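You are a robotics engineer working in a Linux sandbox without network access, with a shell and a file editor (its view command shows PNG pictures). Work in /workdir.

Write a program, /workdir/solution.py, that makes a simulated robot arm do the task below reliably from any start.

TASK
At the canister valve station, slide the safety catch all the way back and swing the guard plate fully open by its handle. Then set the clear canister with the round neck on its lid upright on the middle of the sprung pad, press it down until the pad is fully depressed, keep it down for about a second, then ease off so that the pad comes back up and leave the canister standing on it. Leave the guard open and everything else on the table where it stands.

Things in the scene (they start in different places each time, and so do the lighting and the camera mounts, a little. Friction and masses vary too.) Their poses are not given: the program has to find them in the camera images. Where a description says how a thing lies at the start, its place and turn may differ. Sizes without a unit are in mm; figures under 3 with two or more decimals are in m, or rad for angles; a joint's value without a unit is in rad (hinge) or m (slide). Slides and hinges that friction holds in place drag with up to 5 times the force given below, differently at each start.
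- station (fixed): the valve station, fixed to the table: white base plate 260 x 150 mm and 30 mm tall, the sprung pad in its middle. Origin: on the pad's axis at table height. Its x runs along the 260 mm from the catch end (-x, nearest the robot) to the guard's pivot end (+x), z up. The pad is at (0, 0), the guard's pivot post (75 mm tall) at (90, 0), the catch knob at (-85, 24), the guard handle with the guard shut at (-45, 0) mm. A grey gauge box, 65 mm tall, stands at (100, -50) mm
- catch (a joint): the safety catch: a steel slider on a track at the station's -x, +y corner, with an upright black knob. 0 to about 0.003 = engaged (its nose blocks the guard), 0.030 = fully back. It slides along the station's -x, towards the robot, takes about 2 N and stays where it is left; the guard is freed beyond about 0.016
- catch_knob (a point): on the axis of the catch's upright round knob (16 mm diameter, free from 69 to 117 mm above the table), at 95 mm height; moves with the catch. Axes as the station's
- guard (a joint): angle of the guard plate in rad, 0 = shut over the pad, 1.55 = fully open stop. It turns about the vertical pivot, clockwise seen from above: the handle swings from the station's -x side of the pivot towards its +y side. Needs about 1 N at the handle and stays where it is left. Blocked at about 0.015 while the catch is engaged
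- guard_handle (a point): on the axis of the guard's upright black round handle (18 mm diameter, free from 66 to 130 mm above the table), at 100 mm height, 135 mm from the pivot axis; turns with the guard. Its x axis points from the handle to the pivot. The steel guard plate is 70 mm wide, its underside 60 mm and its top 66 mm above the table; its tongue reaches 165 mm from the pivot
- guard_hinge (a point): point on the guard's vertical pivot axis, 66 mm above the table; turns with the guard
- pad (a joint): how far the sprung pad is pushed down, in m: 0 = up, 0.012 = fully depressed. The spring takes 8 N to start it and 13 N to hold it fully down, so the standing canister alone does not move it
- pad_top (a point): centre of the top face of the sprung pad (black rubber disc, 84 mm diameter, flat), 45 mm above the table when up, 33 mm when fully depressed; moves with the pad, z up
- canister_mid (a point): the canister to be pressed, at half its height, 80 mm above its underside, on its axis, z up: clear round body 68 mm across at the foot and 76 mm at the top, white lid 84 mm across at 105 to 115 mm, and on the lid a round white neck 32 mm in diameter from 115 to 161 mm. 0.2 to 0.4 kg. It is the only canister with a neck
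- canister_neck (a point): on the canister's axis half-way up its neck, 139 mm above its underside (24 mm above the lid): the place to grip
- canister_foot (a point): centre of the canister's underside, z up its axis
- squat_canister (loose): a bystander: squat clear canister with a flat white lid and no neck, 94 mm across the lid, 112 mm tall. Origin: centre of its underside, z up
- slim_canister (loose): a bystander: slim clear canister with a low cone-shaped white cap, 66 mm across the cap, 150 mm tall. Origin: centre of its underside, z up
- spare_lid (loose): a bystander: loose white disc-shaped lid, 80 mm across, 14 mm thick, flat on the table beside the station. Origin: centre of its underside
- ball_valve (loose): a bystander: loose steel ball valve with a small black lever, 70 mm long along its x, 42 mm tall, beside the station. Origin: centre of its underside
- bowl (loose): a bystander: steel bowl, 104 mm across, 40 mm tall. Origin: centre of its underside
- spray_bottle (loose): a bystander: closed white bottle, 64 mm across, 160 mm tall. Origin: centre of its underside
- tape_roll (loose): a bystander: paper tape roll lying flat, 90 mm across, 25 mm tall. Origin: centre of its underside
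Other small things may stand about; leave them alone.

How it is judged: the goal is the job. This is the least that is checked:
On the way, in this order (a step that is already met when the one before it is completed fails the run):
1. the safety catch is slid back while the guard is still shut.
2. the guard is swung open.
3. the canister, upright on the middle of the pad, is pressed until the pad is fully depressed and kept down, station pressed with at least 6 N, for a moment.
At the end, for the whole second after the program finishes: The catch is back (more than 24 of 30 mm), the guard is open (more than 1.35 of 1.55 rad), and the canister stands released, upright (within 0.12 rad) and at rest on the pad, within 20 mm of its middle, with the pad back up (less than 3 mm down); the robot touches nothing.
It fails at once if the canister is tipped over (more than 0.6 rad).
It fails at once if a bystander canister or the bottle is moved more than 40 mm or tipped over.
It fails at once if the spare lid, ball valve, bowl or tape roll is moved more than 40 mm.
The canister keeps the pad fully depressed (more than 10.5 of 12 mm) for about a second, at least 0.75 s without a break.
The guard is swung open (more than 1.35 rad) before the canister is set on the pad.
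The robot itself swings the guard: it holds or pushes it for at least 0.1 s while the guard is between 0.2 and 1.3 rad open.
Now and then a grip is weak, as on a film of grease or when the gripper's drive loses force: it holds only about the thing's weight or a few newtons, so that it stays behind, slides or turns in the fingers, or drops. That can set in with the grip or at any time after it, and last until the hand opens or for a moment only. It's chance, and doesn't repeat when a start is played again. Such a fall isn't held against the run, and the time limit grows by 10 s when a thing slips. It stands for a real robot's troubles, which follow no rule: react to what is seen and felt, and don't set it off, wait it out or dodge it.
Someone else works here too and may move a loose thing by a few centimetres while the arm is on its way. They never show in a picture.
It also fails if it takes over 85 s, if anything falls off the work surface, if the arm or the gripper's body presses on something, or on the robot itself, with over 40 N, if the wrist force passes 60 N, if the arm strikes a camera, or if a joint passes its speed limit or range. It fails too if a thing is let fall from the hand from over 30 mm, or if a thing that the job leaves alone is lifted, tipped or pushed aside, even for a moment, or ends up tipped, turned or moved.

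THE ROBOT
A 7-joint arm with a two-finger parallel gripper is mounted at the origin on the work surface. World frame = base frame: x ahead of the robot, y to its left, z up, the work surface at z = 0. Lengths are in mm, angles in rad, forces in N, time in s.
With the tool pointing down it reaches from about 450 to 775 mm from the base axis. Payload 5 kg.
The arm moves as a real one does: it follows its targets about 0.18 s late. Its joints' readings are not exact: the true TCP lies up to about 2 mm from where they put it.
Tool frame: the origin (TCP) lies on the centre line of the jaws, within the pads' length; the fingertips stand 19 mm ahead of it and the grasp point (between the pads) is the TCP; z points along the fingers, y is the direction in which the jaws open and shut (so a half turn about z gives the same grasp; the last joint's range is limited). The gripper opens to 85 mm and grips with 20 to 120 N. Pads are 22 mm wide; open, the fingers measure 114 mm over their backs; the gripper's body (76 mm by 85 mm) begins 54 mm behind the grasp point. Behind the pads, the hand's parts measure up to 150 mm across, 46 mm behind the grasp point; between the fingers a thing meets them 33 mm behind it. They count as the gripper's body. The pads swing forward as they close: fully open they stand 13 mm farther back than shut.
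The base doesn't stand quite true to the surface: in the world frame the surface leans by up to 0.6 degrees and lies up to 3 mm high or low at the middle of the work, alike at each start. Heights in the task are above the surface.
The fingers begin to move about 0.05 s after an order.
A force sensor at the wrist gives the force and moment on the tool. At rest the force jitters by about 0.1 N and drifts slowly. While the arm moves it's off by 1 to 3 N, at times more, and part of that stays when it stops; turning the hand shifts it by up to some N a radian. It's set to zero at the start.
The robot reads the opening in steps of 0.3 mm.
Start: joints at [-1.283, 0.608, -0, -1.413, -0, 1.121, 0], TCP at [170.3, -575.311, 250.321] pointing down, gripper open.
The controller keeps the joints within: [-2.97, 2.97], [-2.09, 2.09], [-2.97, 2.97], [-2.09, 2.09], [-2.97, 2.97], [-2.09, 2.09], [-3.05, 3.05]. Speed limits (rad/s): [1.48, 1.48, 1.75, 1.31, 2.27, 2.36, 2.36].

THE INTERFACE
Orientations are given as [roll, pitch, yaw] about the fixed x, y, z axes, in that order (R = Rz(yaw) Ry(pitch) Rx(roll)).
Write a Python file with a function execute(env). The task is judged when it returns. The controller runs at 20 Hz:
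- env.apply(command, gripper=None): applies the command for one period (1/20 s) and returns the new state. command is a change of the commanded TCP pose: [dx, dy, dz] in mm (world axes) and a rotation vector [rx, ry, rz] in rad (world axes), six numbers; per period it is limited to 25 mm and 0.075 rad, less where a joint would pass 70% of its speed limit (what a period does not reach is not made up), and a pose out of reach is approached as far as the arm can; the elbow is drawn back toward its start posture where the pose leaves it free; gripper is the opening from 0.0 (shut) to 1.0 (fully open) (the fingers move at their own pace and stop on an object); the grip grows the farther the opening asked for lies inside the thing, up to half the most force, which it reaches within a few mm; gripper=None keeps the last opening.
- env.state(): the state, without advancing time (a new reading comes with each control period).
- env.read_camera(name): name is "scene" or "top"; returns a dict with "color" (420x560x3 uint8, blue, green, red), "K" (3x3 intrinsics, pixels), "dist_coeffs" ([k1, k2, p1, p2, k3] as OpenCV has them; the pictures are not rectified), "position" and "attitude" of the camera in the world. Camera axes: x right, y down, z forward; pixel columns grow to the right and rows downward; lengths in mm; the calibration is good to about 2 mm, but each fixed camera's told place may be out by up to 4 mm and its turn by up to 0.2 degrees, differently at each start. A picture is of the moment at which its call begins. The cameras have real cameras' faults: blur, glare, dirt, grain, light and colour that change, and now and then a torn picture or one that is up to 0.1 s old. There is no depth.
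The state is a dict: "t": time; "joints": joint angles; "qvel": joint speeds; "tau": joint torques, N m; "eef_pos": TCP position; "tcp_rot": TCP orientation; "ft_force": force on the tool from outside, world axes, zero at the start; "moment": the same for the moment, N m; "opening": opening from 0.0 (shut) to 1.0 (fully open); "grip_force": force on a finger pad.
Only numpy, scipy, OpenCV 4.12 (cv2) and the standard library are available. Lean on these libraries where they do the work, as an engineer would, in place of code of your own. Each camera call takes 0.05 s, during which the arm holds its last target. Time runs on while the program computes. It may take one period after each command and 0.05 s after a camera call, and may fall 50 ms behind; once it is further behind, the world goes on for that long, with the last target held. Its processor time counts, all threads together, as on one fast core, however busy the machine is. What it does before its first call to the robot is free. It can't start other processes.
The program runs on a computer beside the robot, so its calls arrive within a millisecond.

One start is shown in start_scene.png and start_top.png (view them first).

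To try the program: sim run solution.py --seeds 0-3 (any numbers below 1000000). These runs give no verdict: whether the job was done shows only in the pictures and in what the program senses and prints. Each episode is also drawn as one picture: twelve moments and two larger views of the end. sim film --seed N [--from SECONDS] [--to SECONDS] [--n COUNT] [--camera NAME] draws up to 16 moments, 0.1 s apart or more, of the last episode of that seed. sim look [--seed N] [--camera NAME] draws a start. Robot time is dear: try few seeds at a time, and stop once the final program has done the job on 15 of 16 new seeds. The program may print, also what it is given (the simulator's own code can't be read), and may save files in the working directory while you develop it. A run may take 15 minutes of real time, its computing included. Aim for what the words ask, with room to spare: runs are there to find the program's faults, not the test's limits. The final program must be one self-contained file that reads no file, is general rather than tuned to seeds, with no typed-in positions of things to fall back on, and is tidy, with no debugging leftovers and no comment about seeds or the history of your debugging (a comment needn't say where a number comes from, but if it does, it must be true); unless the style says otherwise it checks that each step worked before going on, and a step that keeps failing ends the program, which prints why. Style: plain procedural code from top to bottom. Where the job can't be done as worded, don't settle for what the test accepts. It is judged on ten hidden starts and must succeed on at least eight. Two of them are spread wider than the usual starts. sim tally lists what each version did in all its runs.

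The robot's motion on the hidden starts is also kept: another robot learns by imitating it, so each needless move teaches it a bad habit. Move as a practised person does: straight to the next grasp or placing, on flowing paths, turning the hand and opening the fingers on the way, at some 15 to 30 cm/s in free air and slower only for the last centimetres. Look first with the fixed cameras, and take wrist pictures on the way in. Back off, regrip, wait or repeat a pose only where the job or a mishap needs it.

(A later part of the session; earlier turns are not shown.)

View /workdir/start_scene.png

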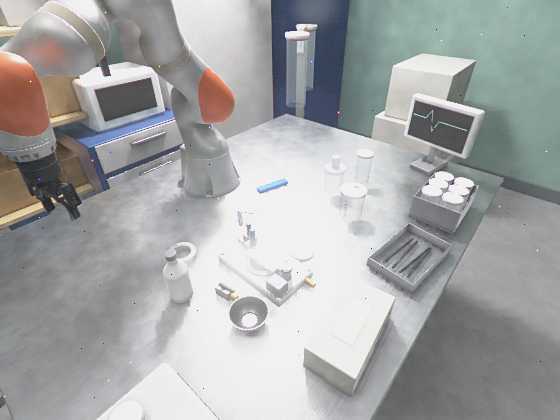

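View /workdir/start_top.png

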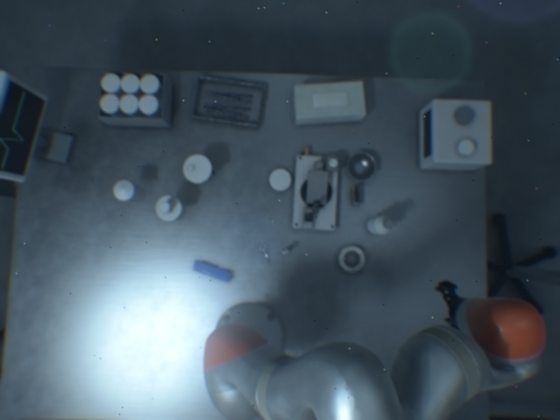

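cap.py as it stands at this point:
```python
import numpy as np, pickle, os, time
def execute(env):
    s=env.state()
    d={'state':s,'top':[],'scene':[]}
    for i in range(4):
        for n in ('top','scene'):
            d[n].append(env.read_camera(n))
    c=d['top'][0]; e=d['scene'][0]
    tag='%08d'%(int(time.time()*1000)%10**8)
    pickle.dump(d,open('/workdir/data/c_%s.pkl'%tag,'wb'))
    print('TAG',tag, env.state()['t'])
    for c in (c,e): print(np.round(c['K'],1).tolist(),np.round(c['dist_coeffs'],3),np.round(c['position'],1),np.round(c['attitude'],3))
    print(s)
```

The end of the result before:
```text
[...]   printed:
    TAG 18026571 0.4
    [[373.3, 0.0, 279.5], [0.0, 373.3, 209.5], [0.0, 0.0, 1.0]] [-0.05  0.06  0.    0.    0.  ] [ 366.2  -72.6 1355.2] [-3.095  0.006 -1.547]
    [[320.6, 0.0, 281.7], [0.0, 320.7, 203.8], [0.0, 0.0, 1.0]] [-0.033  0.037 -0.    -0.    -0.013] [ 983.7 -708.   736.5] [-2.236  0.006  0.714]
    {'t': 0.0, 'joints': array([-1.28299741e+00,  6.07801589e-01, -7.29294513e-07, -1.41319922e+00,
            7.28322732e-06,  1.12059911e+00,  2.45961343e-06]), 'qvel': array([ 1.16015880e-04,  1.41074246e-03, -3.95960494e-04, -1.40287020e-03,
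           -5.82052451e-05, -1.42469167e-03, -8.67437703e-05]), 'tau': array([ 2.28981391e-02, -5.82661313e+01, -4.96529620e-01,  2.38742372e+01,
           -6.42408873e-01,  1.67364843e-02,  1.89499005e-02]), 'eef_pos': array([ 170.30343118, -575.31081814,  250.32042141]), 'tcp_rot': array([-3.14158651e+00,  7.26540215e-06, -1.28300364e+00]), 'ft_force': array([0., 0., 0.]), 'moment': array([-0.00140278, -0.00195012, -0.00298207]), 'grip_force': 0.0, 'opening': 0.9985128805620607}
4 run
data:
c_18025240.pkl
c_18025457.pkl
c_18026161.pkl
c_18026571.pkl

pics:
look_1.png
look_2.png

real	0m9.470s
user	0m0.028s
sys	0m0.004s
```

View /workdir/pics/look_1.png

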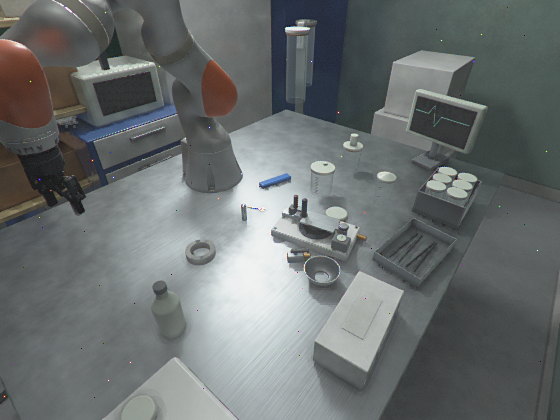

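```bash
cd /workdir; sed -i '/for c in (c,e)/d;/print(s)/d' cap.py; sim run cap.py --seeds 4-39 > cap.log; python3 - <<'E'
import re,os
t=open('cap.log').read()
m=dict(re.findall(r'seed (\d+):.*?TAG (\d+)',t,re.S))
m.update({'0':'18026161','1':'18025457','2':'18025240','3':'18026571'})
for s,g in m.items(): os.rename('data/c_%s.pkl'%g,'data/s%03d.pkl'%int(s))
import pickle,cv2,numpy as np
for k in range(2):
  for n,sl in (('top',np.s_[90:320,70:450]),('scene',np.s_[110:340,110:490])):
    ims=[]
    for s in range(k*20,k*20+20):
        d=pickle.load(open('data/s%03d.pkl'%s,'rb'));im=d[n][0]['color'][sl].copy();cv2.putText(im,str(s),(5,20),0,.7,(0,255,255),2);ims.append(im)
    cv2.imwrite('/tmp/%s%d.png'%(n,k),np.vstack([np.hstack(ims[i*4:i*4+4]) for i in range(5)]))
E
ls data | wc -l; ls pics/run | head
```

View /tmp/top0.png

View /tmp/scene0.png

View /tmp/top1.png

View /tmp/scene1.png

```text
40
ls: cannot access 'pics/run': No such file or directory
```

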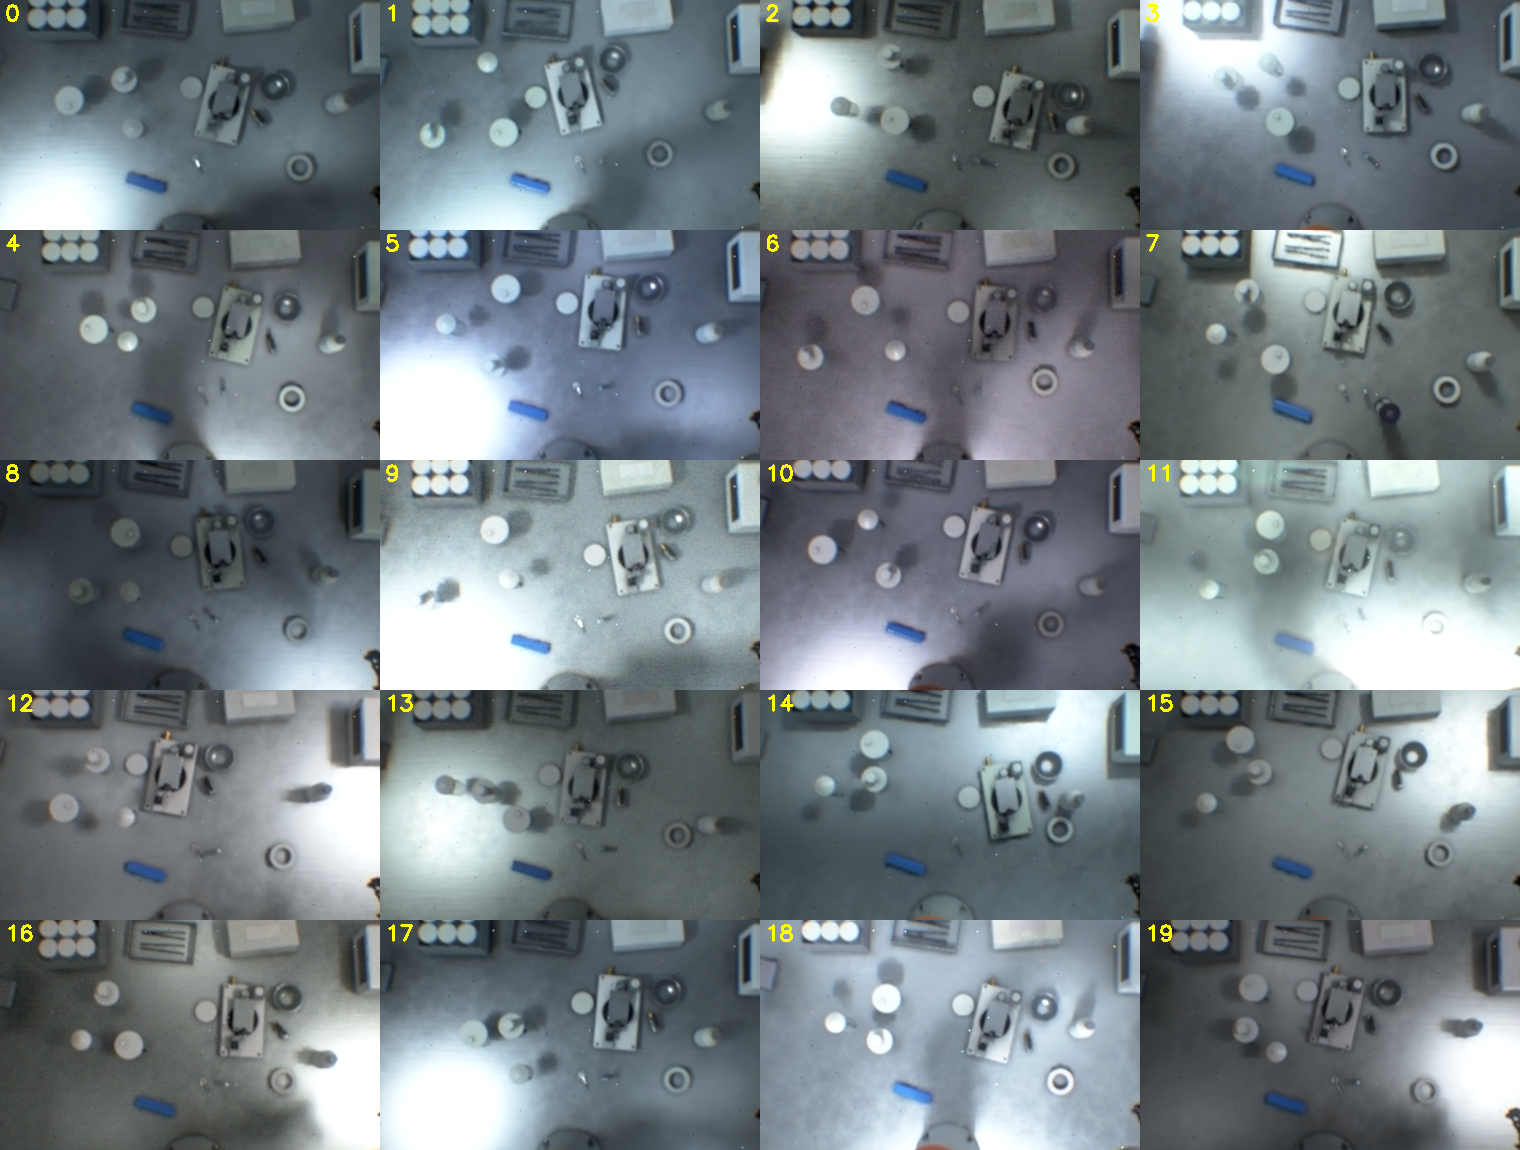

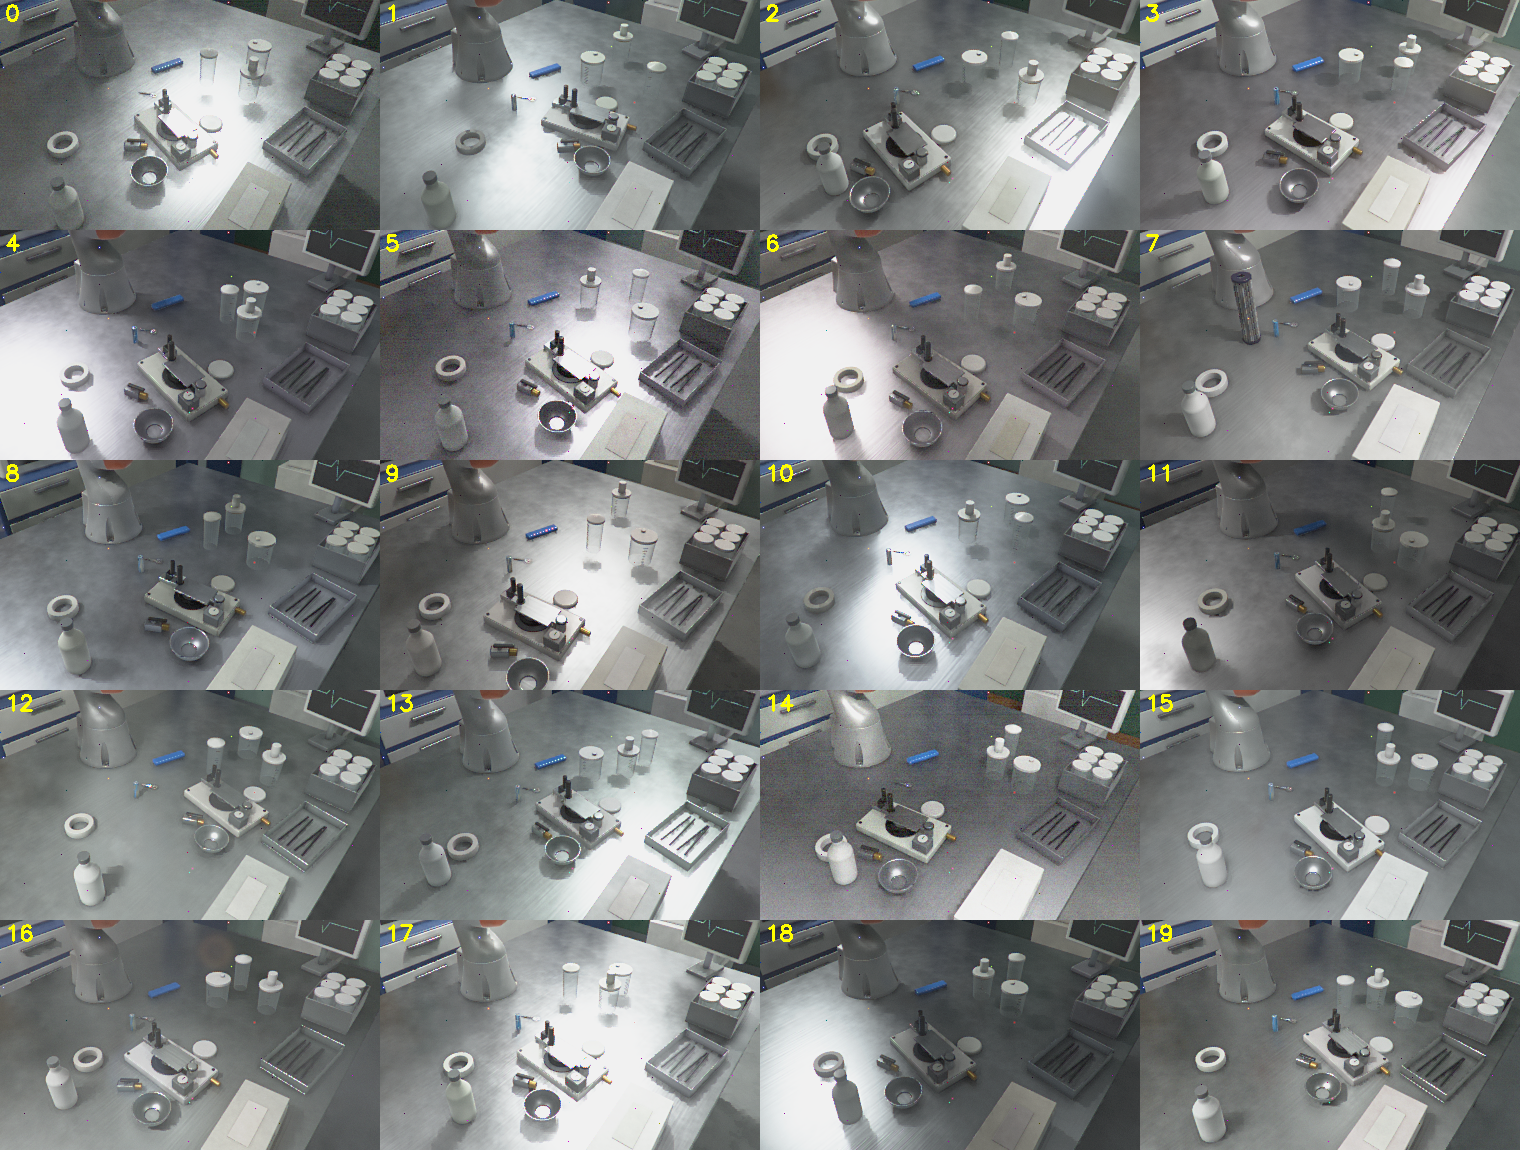

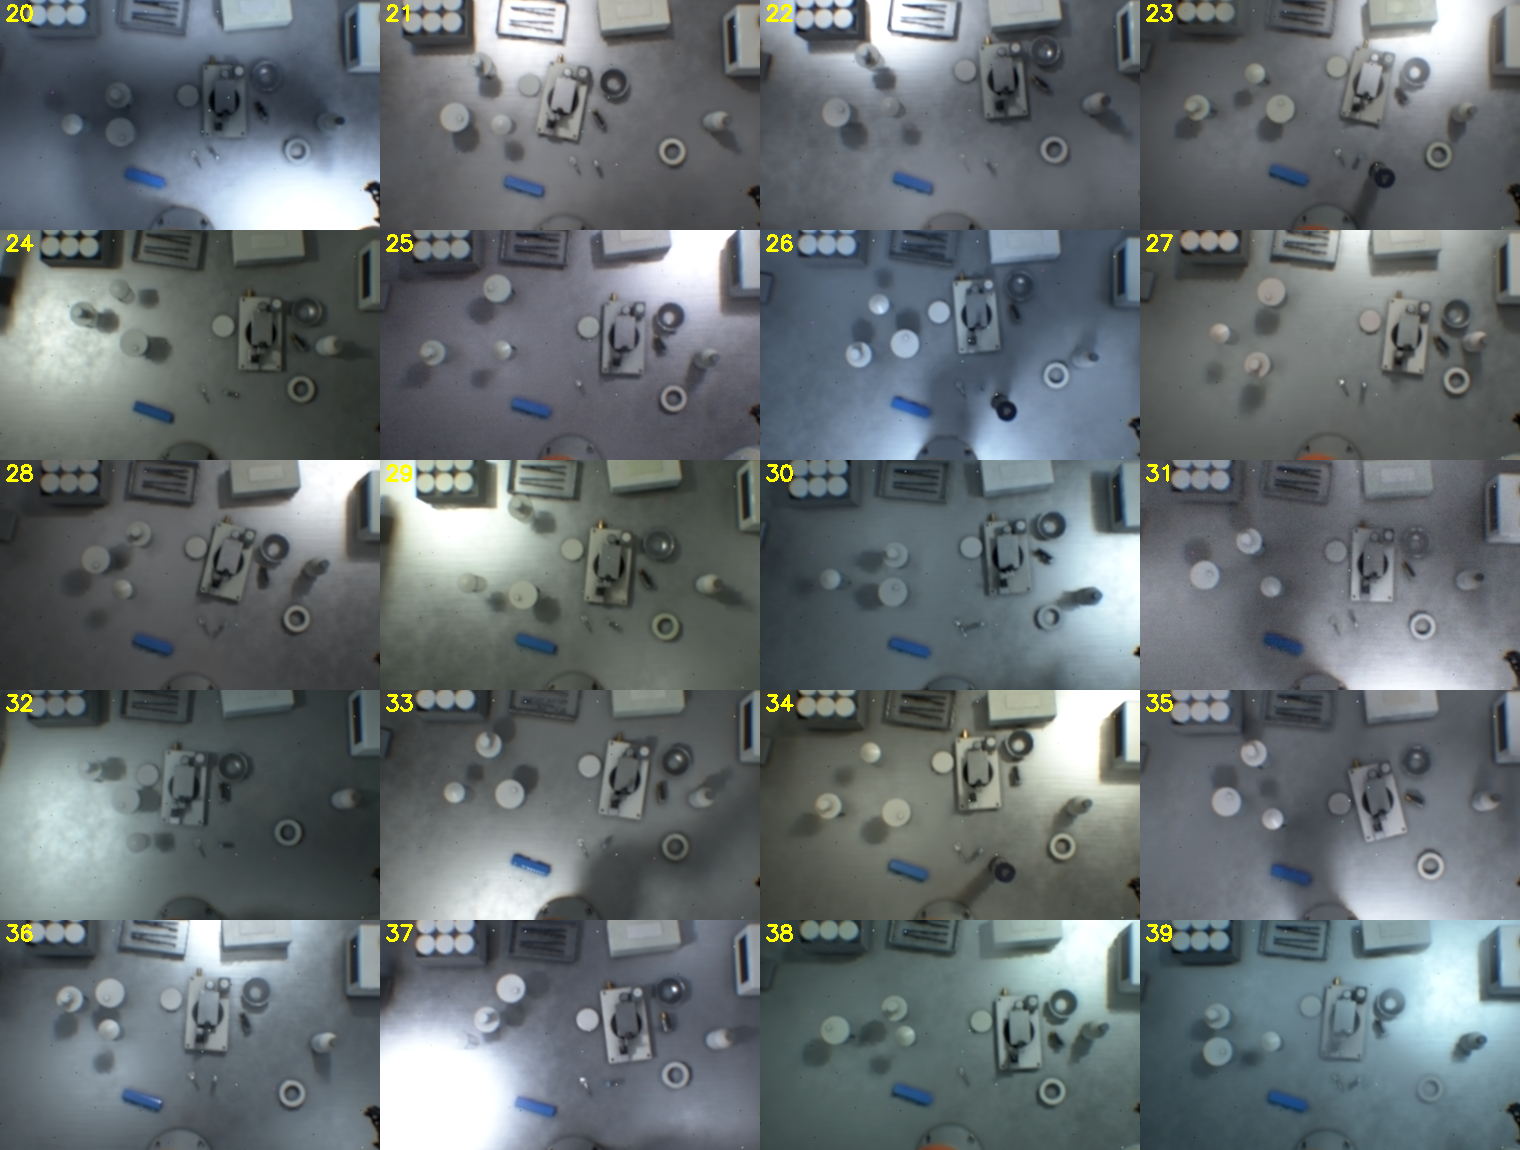

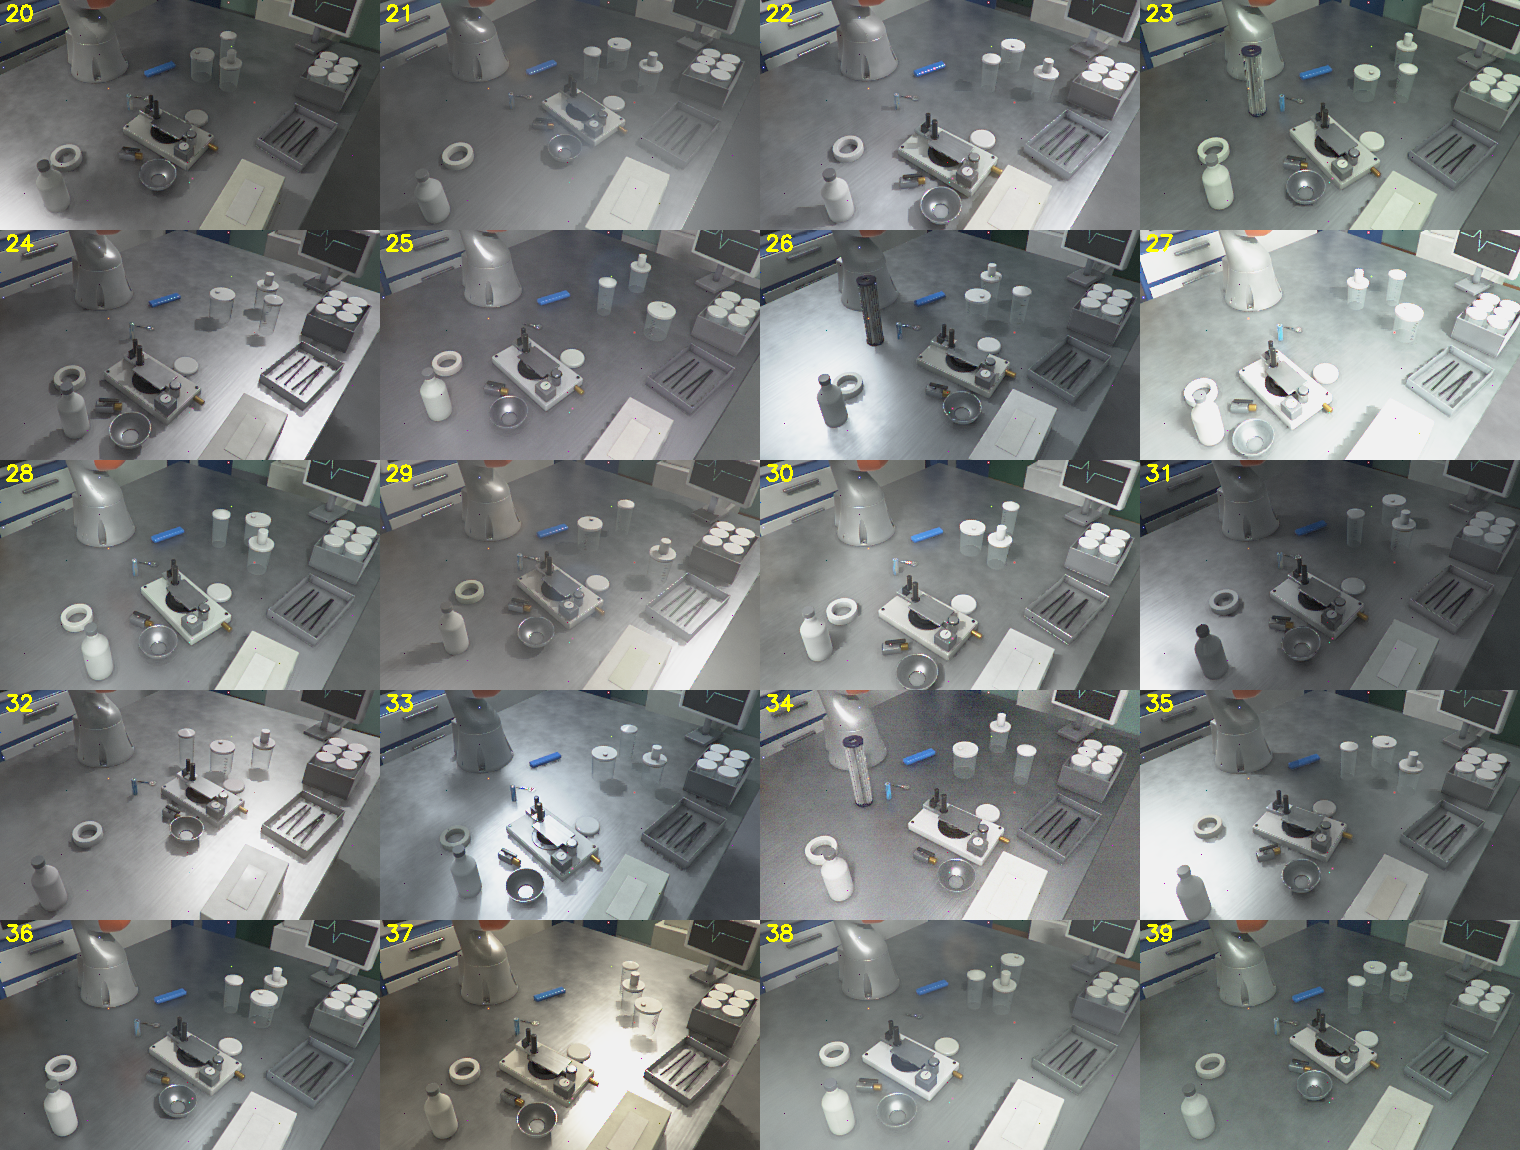

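```bash
cd /workdir; ls pics pics/* ; python3 - <<'E'
import pickle,cv2,numpy as np
def L(s): return pickle.load(open('data/s%03d.pkl'%s,'rb'))
def av(d,n): return np.median([c['color'] for c in d[n]],axis=0).astype(np.uint8)
rows=[]
for s,(x,y) in ((22,(245,190)),(30,(222,215)),(15,(250,200)),(25,(210,205))):
    im=av(L(s),'scene')[y:y+110,x:x+120]; rows.append(cv2.resize(im,None,fx=6,fy=6,interpolation=cv2.INTER_CUBIC))
cv2.imwrite('/tmp/a.png',np.vstack([np.hstack(rows[:2]),np.hstack(rows[2:])]))
rows=[]
for s,(x,y) in ((22,(310,130)),(30,(300,135)),(15,(330,125)),(25,(310,125))):
    im=av(L(s),'scene')[y:y+110,x:x+120]; rows.append(cv2.resize(im,None,fx=6,fy=6,interpolation=cv2.INTER_CUBIC))
cv2.imwrite('/tmp/b.png',np.vstack([np.hstack(rows[:2]),np.hstack(rows[2:])]))
for s in range(0,40,3):
    d=L(s)
    for n in('top','scene'):
        m=av(d,n).astype(float)
        print(s,n,[ (round(c['color'].mean(),1),round(np.abs(c['color']-m).mean(),1)) for c in d[n]],end=' ')
    print()
E
```

View /tmp/a.png

View /tmp/b.png

```text
pics/look_1.png
pics/look_2.png

pics:
look_1.png
look_2.png
0 top [(np.float64(88.3), np.float64(0.3)), (np.float64(88.3), np.float64(0.3)), (np.float64(88.3), np.float64(0.3)), (np.float64(89.6), np.float64(1.3))] 0 scene [(np.float64(101.7), np.float64(6.9)), (np.float64(105.3), np.float64(4.9)), (np.float64(105.4), np.float64(4.7)), (np.float64(106.7), np.float64(7.0))] 
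3 top [(np.float64(96.3), np.float64(0.5)), (np.float64(96.3), np.float64(0.4)), (np.float64(96.4), np.float64(0.4)), (np.float64(96.5), np.float64(0.5))] 3 scene [(np.float64(123.2), np.float64(1.9)), (np.float64(101.3), np.float64(20.5)), (np.float64(120.9), np.float64(1.7)), (np.float64(131.7), np.float64(9.9))] 
6 top [(np.float64(88.9), np.float64(2.7)), (np.float64(87.7), np.float64(2.6)), (np.float64(91.2), np.float64(2.5)), (np.float64(90.4), np.float64(3.1))] 6 scene [(np.float64(115.2), np.float64(8.5)), (np.float64(112.7), np.float64(6.0)), (np.float64(89.3), np.float64(17.5)), (np.float64(102.1), np.float64(4.9))] 
9 top [(np.float64(149.0), np.float64(1.9)), (np.float64(149.0), np.float64(1.9)), (np.float64(147.0), np.float64(2.2)), (np.float64(148.9), np.float64(1.8))] 9 scene [(np.float64(101.7), np.float64(6.7)), (np.float64(109.2), np.float64(1.2)), (np.float64(109.3), np.float64(1.2)), (np.float64(109.3), np.float64(1.2))] 
12 top [(np.float64(101.6), np.float64(0.4)), (np.float64(101.5), np.float64(0.4)), (np.float64(101.5), np.float64(0.4)), (np.float64(103.1), np.float64(1.5))] 12 scene [(np.float64(119.6), np.float64(1.2)), (np.float64(118.0), np.float64(2.7)), (np.float64(122.7), np.float64(2.0)), (np.float64(122.8), np.float64(2.2))] 
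15 top [(np.float64(87.2), np.float64(0.4)), (np.float64(87.4), np.float64(0.4)), (np.float64(87.4), np.float64(0.4)), (np.float64(87.4), np.float64(0.4))] 15 scene [(np.float64(117.4), np.float64(6.5)), (np.float64(100.2), np.float64(10.7)), (np.float64(111.1), np.float64(1.0)), (np.float64(111.3), np.float64(1.0))] 
18 top [(np.float64(144.8), np.float64(1.0)), (np.float64(143.5), np.float64(0.5)), (np.float64(143.1), np.float64(0.8)), (np.float64(144.9), np.float64(1.0))] 18 scene [(np.float64(94.9), np.float64(7.0)), (np.float64(76.3), np.float64(12.2)), (np.float64(87.5), np.float64(2.2)), (np.float64(92.6), np.float64(4.4))] 
21 top [(np.float64(84.6), np.float64(0.6)), (np.float64(84.0), np.float64(0.8)), (np.float64(86.6), np.float64(1.8)), (np.float64(85.1), np.float64(0.7))] 21 scene [(np.float64(102.3), np.float64(4.5)), (np.float64(107.5), np.float64(0.9)), (np.float64(107.5), np.float64(0.9)), (np.float64(107.5), np.float64(0.9))] 
24 top [(np.float64(70.3), np.float64(1.6)), (np.float64(72.1), np.float64(0.3)), (np.float64(72.1), np.float64(0.3)), (np.float64(72.7), np.float64(0.8))] 24 scene [(np.float64(99.7), np.float64(7.5)), (np.float64(116.0), np.float64(8.8)), (np.float64(116.5), np.float64(9.3)), (np.float64(86.8), np.float64(20.4))] 
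27 top [(np.float64(83.9), np.float64(2.9)), (np.float64(83.9), np.float64(1.8)), (np.float64(83.1), np.float64(1.8)), (np.float64(83.4), np.float64(2.7))] 27 scene [(np.float64(189.1), np.float64(18.0)), (np.float64(172.9), np.float64(1.9)), (np.float64(157.8), np.float64(13.3)), (np.float64(169.7), np.float64(1.4))] 
30 top [(np.float64(82.4), np.float64(4.7)), (np.float64(84.8), np.float64(2.7)), (np.float64(84.1), np.float64(2.8)), (np.float64(85.0), np.float64(4.2))] 30 scene [(np.float64(129.5), np.float64(13.1)), (np.float64(123.9), np.float64(7.7)), (np.float64(120.8), np.float64(7.7)), (np.float64(120.2), np.float64(11.6))] 
33 top [(np.float64(86.8), np.float64(1.6)), (np.float64(86.6), np.float64(1.1)), (np.float64(87.3), np.float64(1.1)), (np.float64(87.6), np.float64(1.9))] 33 scene [(np.float64(112.0), np.float64(0.7)), (np.float64(112.0), np.float64(0.7)), (np.float64(112.0), np.float64(0.7)), (np.float64(112.0), np.float64(0.7))] 
36 top [(np.float64(93.1), np.float64(0.8)), (np.float64(93.1), np.float64(0.6)), (np.float64(92.8), np.float64(0.5)), (np.float64(92.6), np.float64(0.7))] 36 scene [(np.float64(101.4), np.float64(20.3)), (np.float64(122.2), np.float64(0.7)), (np.float64(122.2), np.float64(0.7)), (np.float64(123.1), np.float64(1.4))] 
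39 top [(np.float64(88.0), np.float64(2.0)), (np.float64(85.7), np.float64(0.4)), (np.float64(86.1), np.float64(0.3)), (np.float64(86.1), np.float64(0.3))] 39 scene [(np.float64(106.1), np.float64(8.3)), (np.float64(114.6), np.float64(1.4)), (np.float64(140.5), np.float64(26.2)), (np.float64(114.4), np.float64(1.4))]
```

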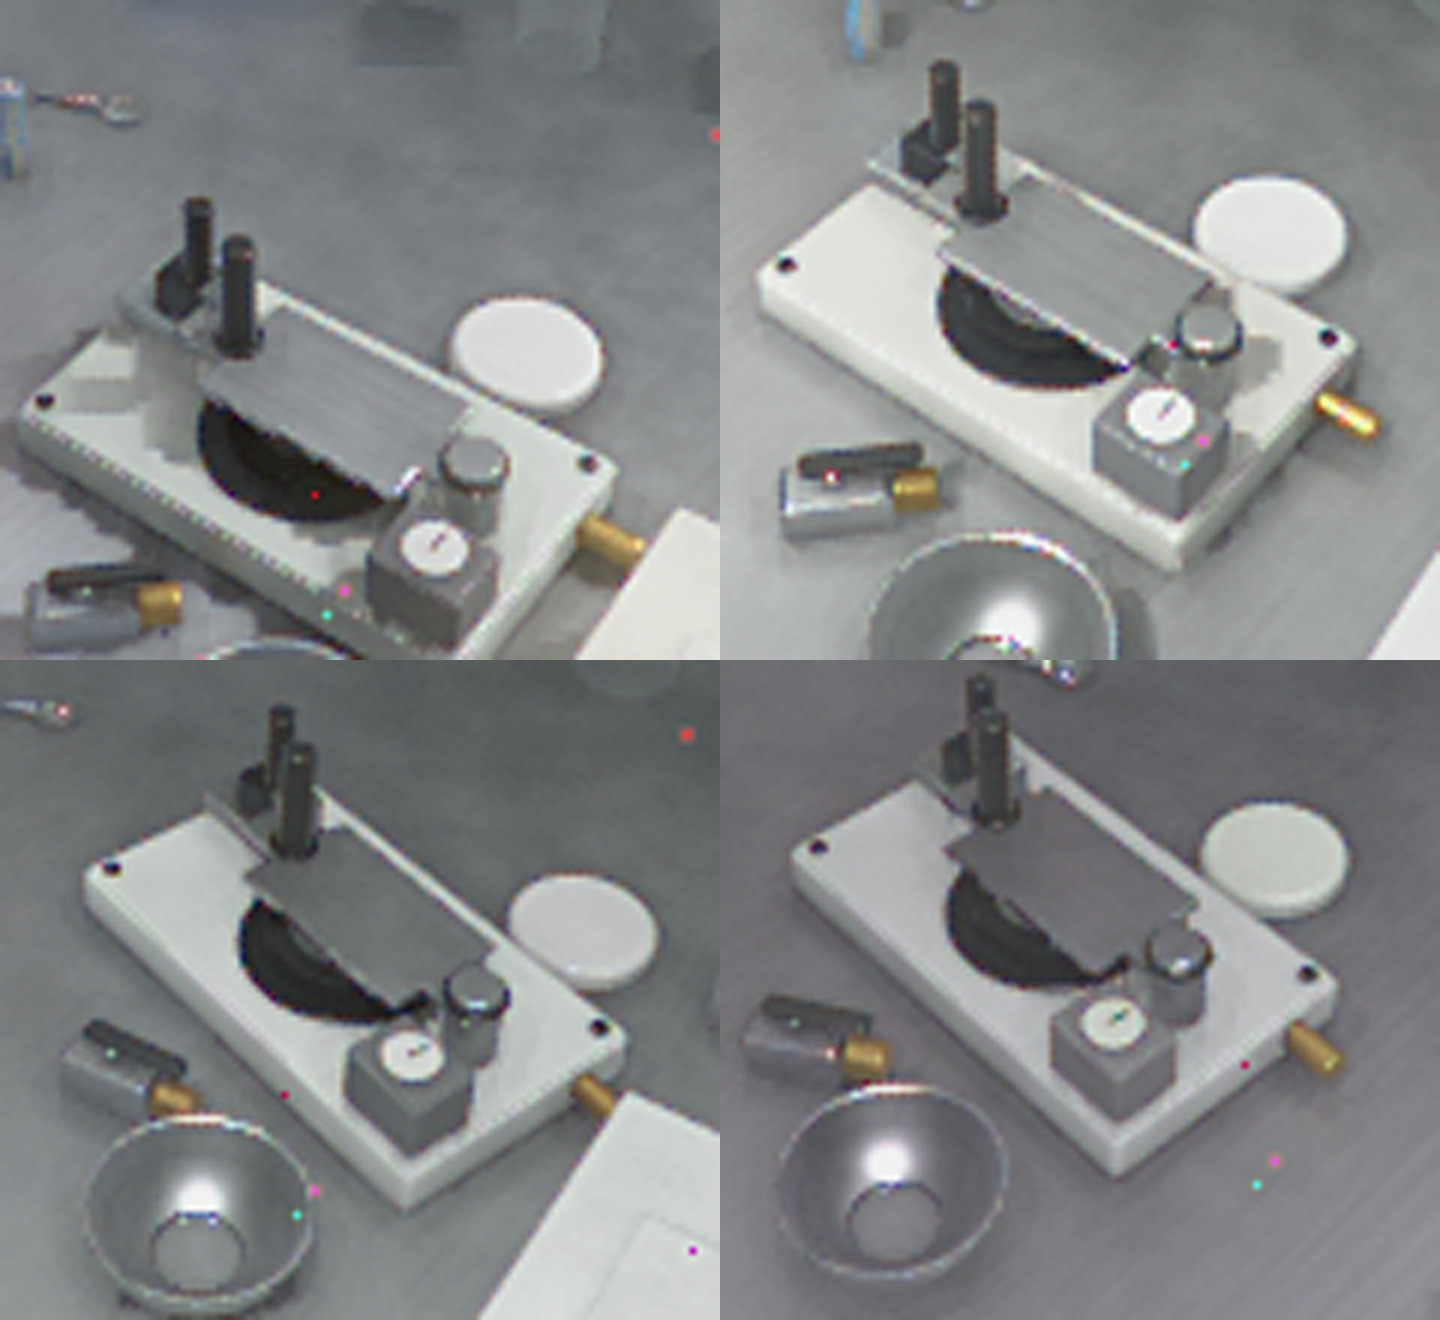

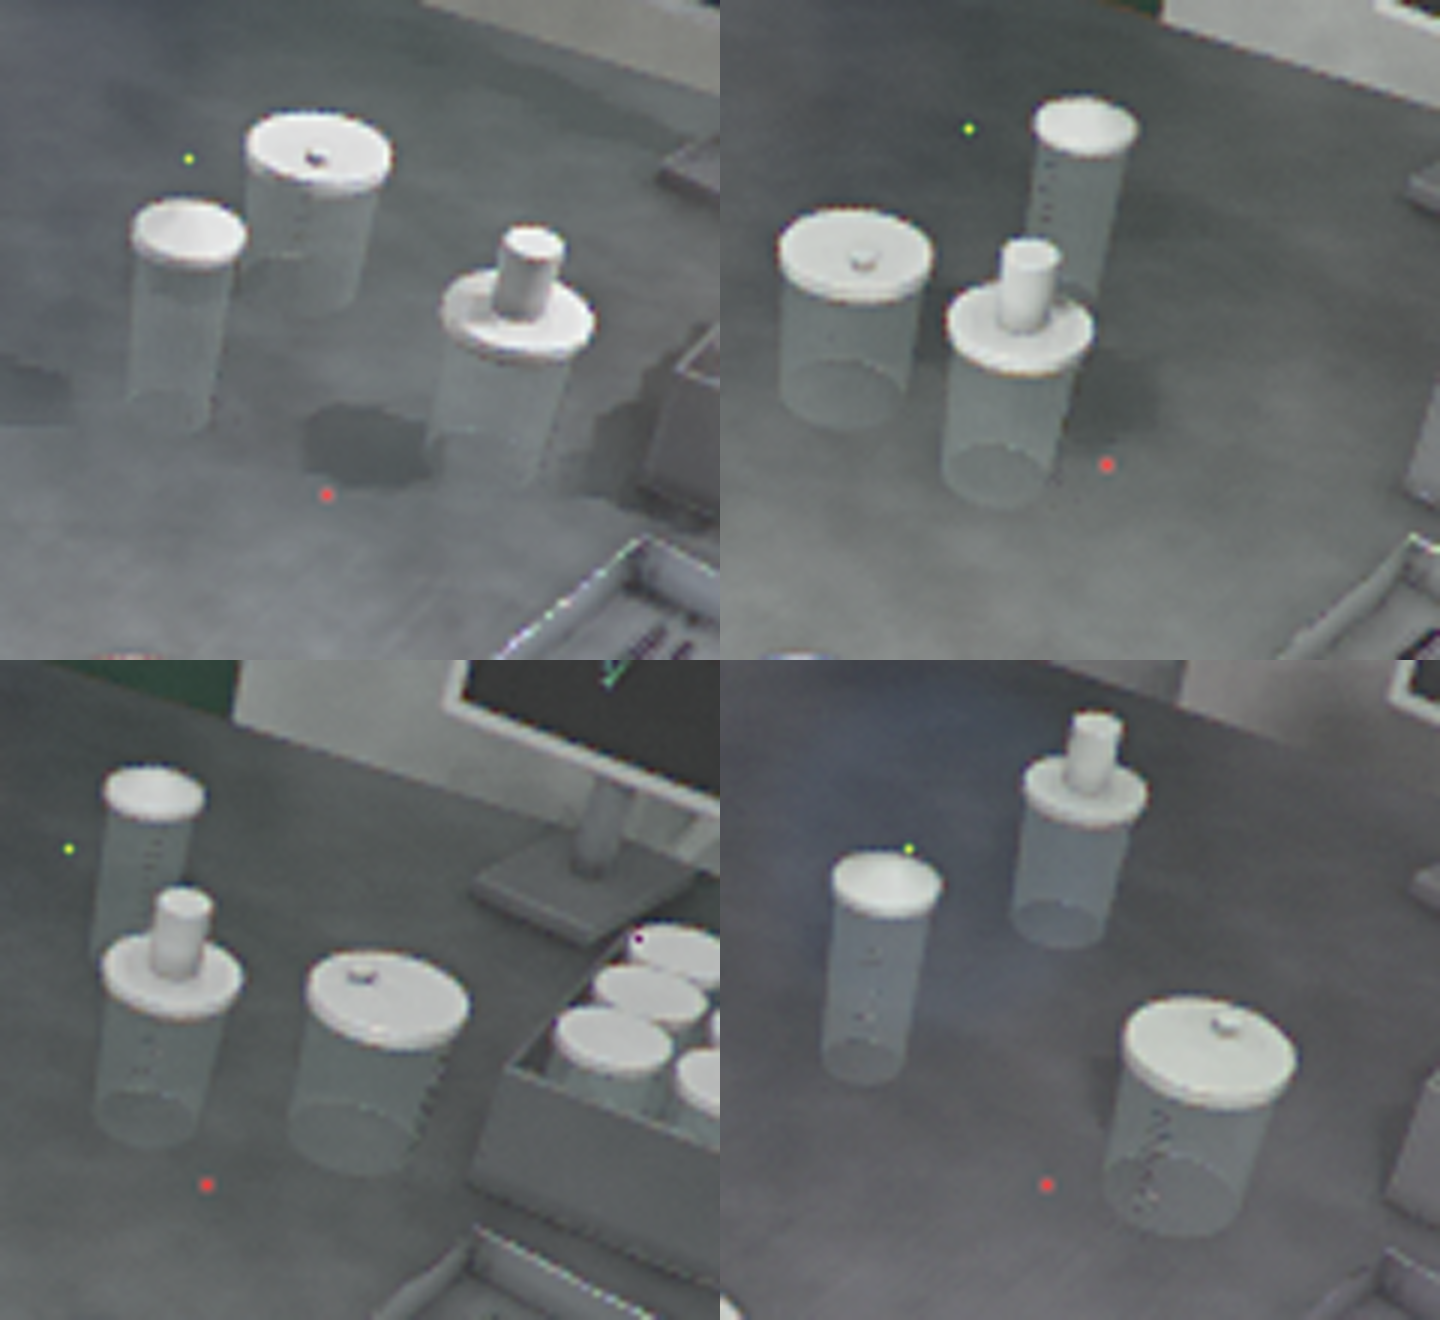

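```bash
cd /workdir; cat > geo.py <<'E'
import pickle,cv2,numpy as np
from scipy.spatial.transform import Rotation as Ro
from scipy.optimize import minimize
def L(s): return pickle.load(open('data/s%03d.pkl'%s,'rb'))
def view(d,n):
    c=d[n][0]; im=np.median([c['color'] for c in d[n][:3]],axis=0).astype(np.float32)
    return dict(im=im,g=np.log(im.mean(2)+10),K=np.array(c['K']),D=np.array(c['dist_coeffs']),p=np.array(c['position']),R=Ro.from_euler('xyz',c['attitude']).as_matrix())
def proj(v,P):
    Q=(P-v['p'])@v['R'];x=Q[...,0]/Q[...,2];y=Q[...,1]/Q[...,2];k1,k2,p1,p2,k3=v['D'];r=x*x+y*y;f=1+r*(k1+r*(k2+r*k3))
    return np.stack([v['K'][0,0]*(x*f+2*p1*x*y+p2*(r+2*x*x))+v['K'][0,2],v['K'][1,1]*(y*f+p1*(r+2*y*y)+2*p2*x*y)+v['K'][1,2]],-1).astype(np.float32)
def tw(pose,P):
    c,s=np.cos(pose[2]),np.sin(pose[2]);return np.stack([pose[0]+c*P[...,0]-s*P[...,1],pose[1]+s*P[...,0]+c*P[...,1],P[...,2]],-1)
def rect(v,pose,xs,ys,z,key='g'):
    X,Y=np.meshgrid(xs,ys,indexing='ij');return cv2.remap(v[key],proj(v,tw(pose,np.stack([X,Y,X*0+z],-1))),None,cv2.INTER_CUBIC)
def tmpl(yaw):
    a=np.arange(-140,141,4.);X,Y=np.meshgrid(a,a,indexing='ij');c,s=np.cos(yaw),np.sin(yaw);x=c*X+s*Y;y=-s*X+c*Y
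    T=np.zeros_like(x);T[(abs(x)<130)&(abs(y)<75)]=.6;T[np.hypot(x,y)<54]=-1;T[(abs(x-15)<55)&(abs(y)<35)]=.1;T[np.hypot(x+40,y)<14]=-.8;T[np.hypot(x+82,y-24)<16]=-.8;T[np.hypot(x-92,y)<20]=0;T[(abs(x-100)<24)&(abs(y+50)<22)]=0.1
    return cv2.GaussianBlur(T.astype(np.float32),(0,0),1)
if __name__=='__main__':
  poses={}
  for s in range(40):
    v=view(L(s),'top');xs=np.arange(200,950,4.);ys=np.arange(-600,500,4.);I=rect(v,(0,0,0),xs,ys,40);I=I-cv2.GaussianBlur(I,(0,0),15)
    best=(-1,)
    for yaw in np.arange(-.8,.8,.04):
        T=tmpl(yaw);r=cv2.matchTemplate(I,T,cv2.TM_CCOEFF_NORMED);i,j=np.unravel_index(r.argmax(),r.shape)
        if r[i,j]>best[0]:best=(r[i,j],xs[i+35],ys[j+35],yaw)
    print(s,np.round(best,2));poses[s]=best[1:]
  # refine on screw holes + mean image
  out=[]
  for n in('top','scene'):
    V=[view(L(s),n) for s in range(40)];P={s:np.array(poses[s]) for s in poses}
    xs=np.arange(-150,151,2.);ys=np.arange(-100,101,2.)
    def f(s,p):
        I=rect(V[s],p,xs,ys,35);I=I-cv2.GaussianBlur(I,(0,0),6);return I/I.std()
    for it in range(2):
        M=np.mean([f(s,P[s]) for s in P],0)
        for s in P: P[s]=minimize(lambda p:-(f(s,p*[1,1,.01])*M).mean(),P[s]*[1,1,100],method='Nelder-Mead',options=dict(xatol=.1,fatol=1e-3,initial_simplex=P[s]*[1,1,100]+np.vstack([np.zeros(3),3*np.eye(3)]))).x*[1,1,.01]
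    row=[]
    for z in(30,66):
        M=np.mean([rect(V[s],P[s],np.arange(170,-170,-.5),np.arange(110,-110,-.5),z,'im') for s in P],0);M=np.clip((M-30)*1.6,0,255).astype(np.uint8)
        for k in range(-160,161,20): cv2.line(M,(0,340-2*k),(6 if k else 440,340-2*k),(0,255,255));cv2.putText(M,str(k),(8,344-2*k),0,.35,(0,255,255))
        for k in range(-100,101,20): cv2.line(M,(220-2*k,0),(220-2*k,6 if k else 680),(0,255,255));cv2.putText(M,str(k),(210-2*k,18),0,.35,(0,255,255))
        row.append(M)
    out+=row
  cv2.imwrite('/tmp/a.png',np.hstack(out))
E
python3 geo.py
```

View /tmp/a.png

```text
0 [ 6.3e-01  5.0e+02 -1.4e+02 -2.4e-01]
1 [ 6.90e-01  5.36e+02 -2.00e+01  2.40e-01]
2 [ 6.30e-01  4.84e+02 -2.60e+02 -2.00e-01]
3 [ 6.70e-01  5.16e+02 -1.84e+02  4.00e-02]
4 [ 6.10e-01  5.40e+02 -1.64e+02 -2.40e-01]
5 [ 7.10e-01  5.68e+02 -1.36e+02 -8.00e-02]
6 [ 5.40e-01  5.44e+02 -1.80e+02 -4.00e-02]
7 [ 4.90e-01  5.68e+02 -5.60e+01 -1.20e-01]
8 [ 5.60e-01  5.40e+02 -1.32e+02  1.60e-01]
9 [ 6.20e-01  5.32e+02 -2.44e+02  1.20e-01]
10 [ 6.70e-01  5.44e+02 -1.48e+02 -1.60e-01]
11 [ 5.80e-01  5.28e+02 -8.40e+01 -2.40e-01]
12 [ 4.8e-01  5.6e+02  5.2e+01 -1.6e-01]
13 [ 5.20e-01  5.16e+02 -5.60e+01 -1.20e-01]
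14 [ 4.60e-01  4.60e+02 -2.16e+02  2.00e-01]
15 [ 4.00e-01  6.24e+02 -2.80e+02 -3.20e-01]
16 [ 5.60e-01  5.20e+02 -1.88e+02 -8.00e-02]
17 [ 7.30e-01  5.28e+02 -1.56e+02 -4.00e-02]
18 [ 6.40e-01  4.80e+02 -1.52e+02 -2.00e-01]
19 [ 4.90e-01  5.56e+02 -4.40e+01 -2.40e-01]
20 [ 5.90e-01  4.96e+02 -1.52e+02  4.00e-02]
21 [ 4.20e-01  5.24e+02  0.00e+00 -1.20e-01]
22 [ 5.80e-01  5.80e+02 -1.88e+02  1.20e-01]
23 [ 3.60e-01  3.88e+02  1.96e+02 -8.00e-01]
24 [ 6.00e-01  5.04e+02 -2.36e+02  4.00e-02]
25 [ 4.70e-01  4.64e+02 -2.08e+02 -8.00e-02]
26 [ 6.70e-01  5.56e+02 -9.60e+01  1.20e-01]
27 [ 5.30e-01  4.80e+02 -2.72e+02 -4.00e-02]
28 [ 5.10e-01  5.20e+02 -1.28e+02 -2.40e-01]
29 [ 5.60e-01  4.92e+02 -1.32e+02 -1.20e-01]
30 [ 3.80e-01  5.28e+02 -2.20e+02  8.00e-02]
31 [   0.67  516.   -176.      0.  ]
32 [ 5.6e-01  5.0e+02  8.0e+00 -8.0e-02]
33 [ 6.80e-01  5.28e+02 -1.88e+02 -1.20e-01]
34 [ 5.70e-01  5.76e+02 -1.12e+02  8.00e-02]
35 [ 7.30e-01  4.76e+02 -1.76e+02  2.00e-01]
36 [ 4.90e-01  5.24e+02 -9.60e+01 -4.00e-02]
37 [ 7.00e-01  5.08e+02 -1.92e+02  1.20e-01]
38 [ 5.10e-01  4.52e+02 -2.36e+02  8.00e-02]
39 [ 4.10e-01  5.68e+02 -2.32e+02 -1.60e-01]
```

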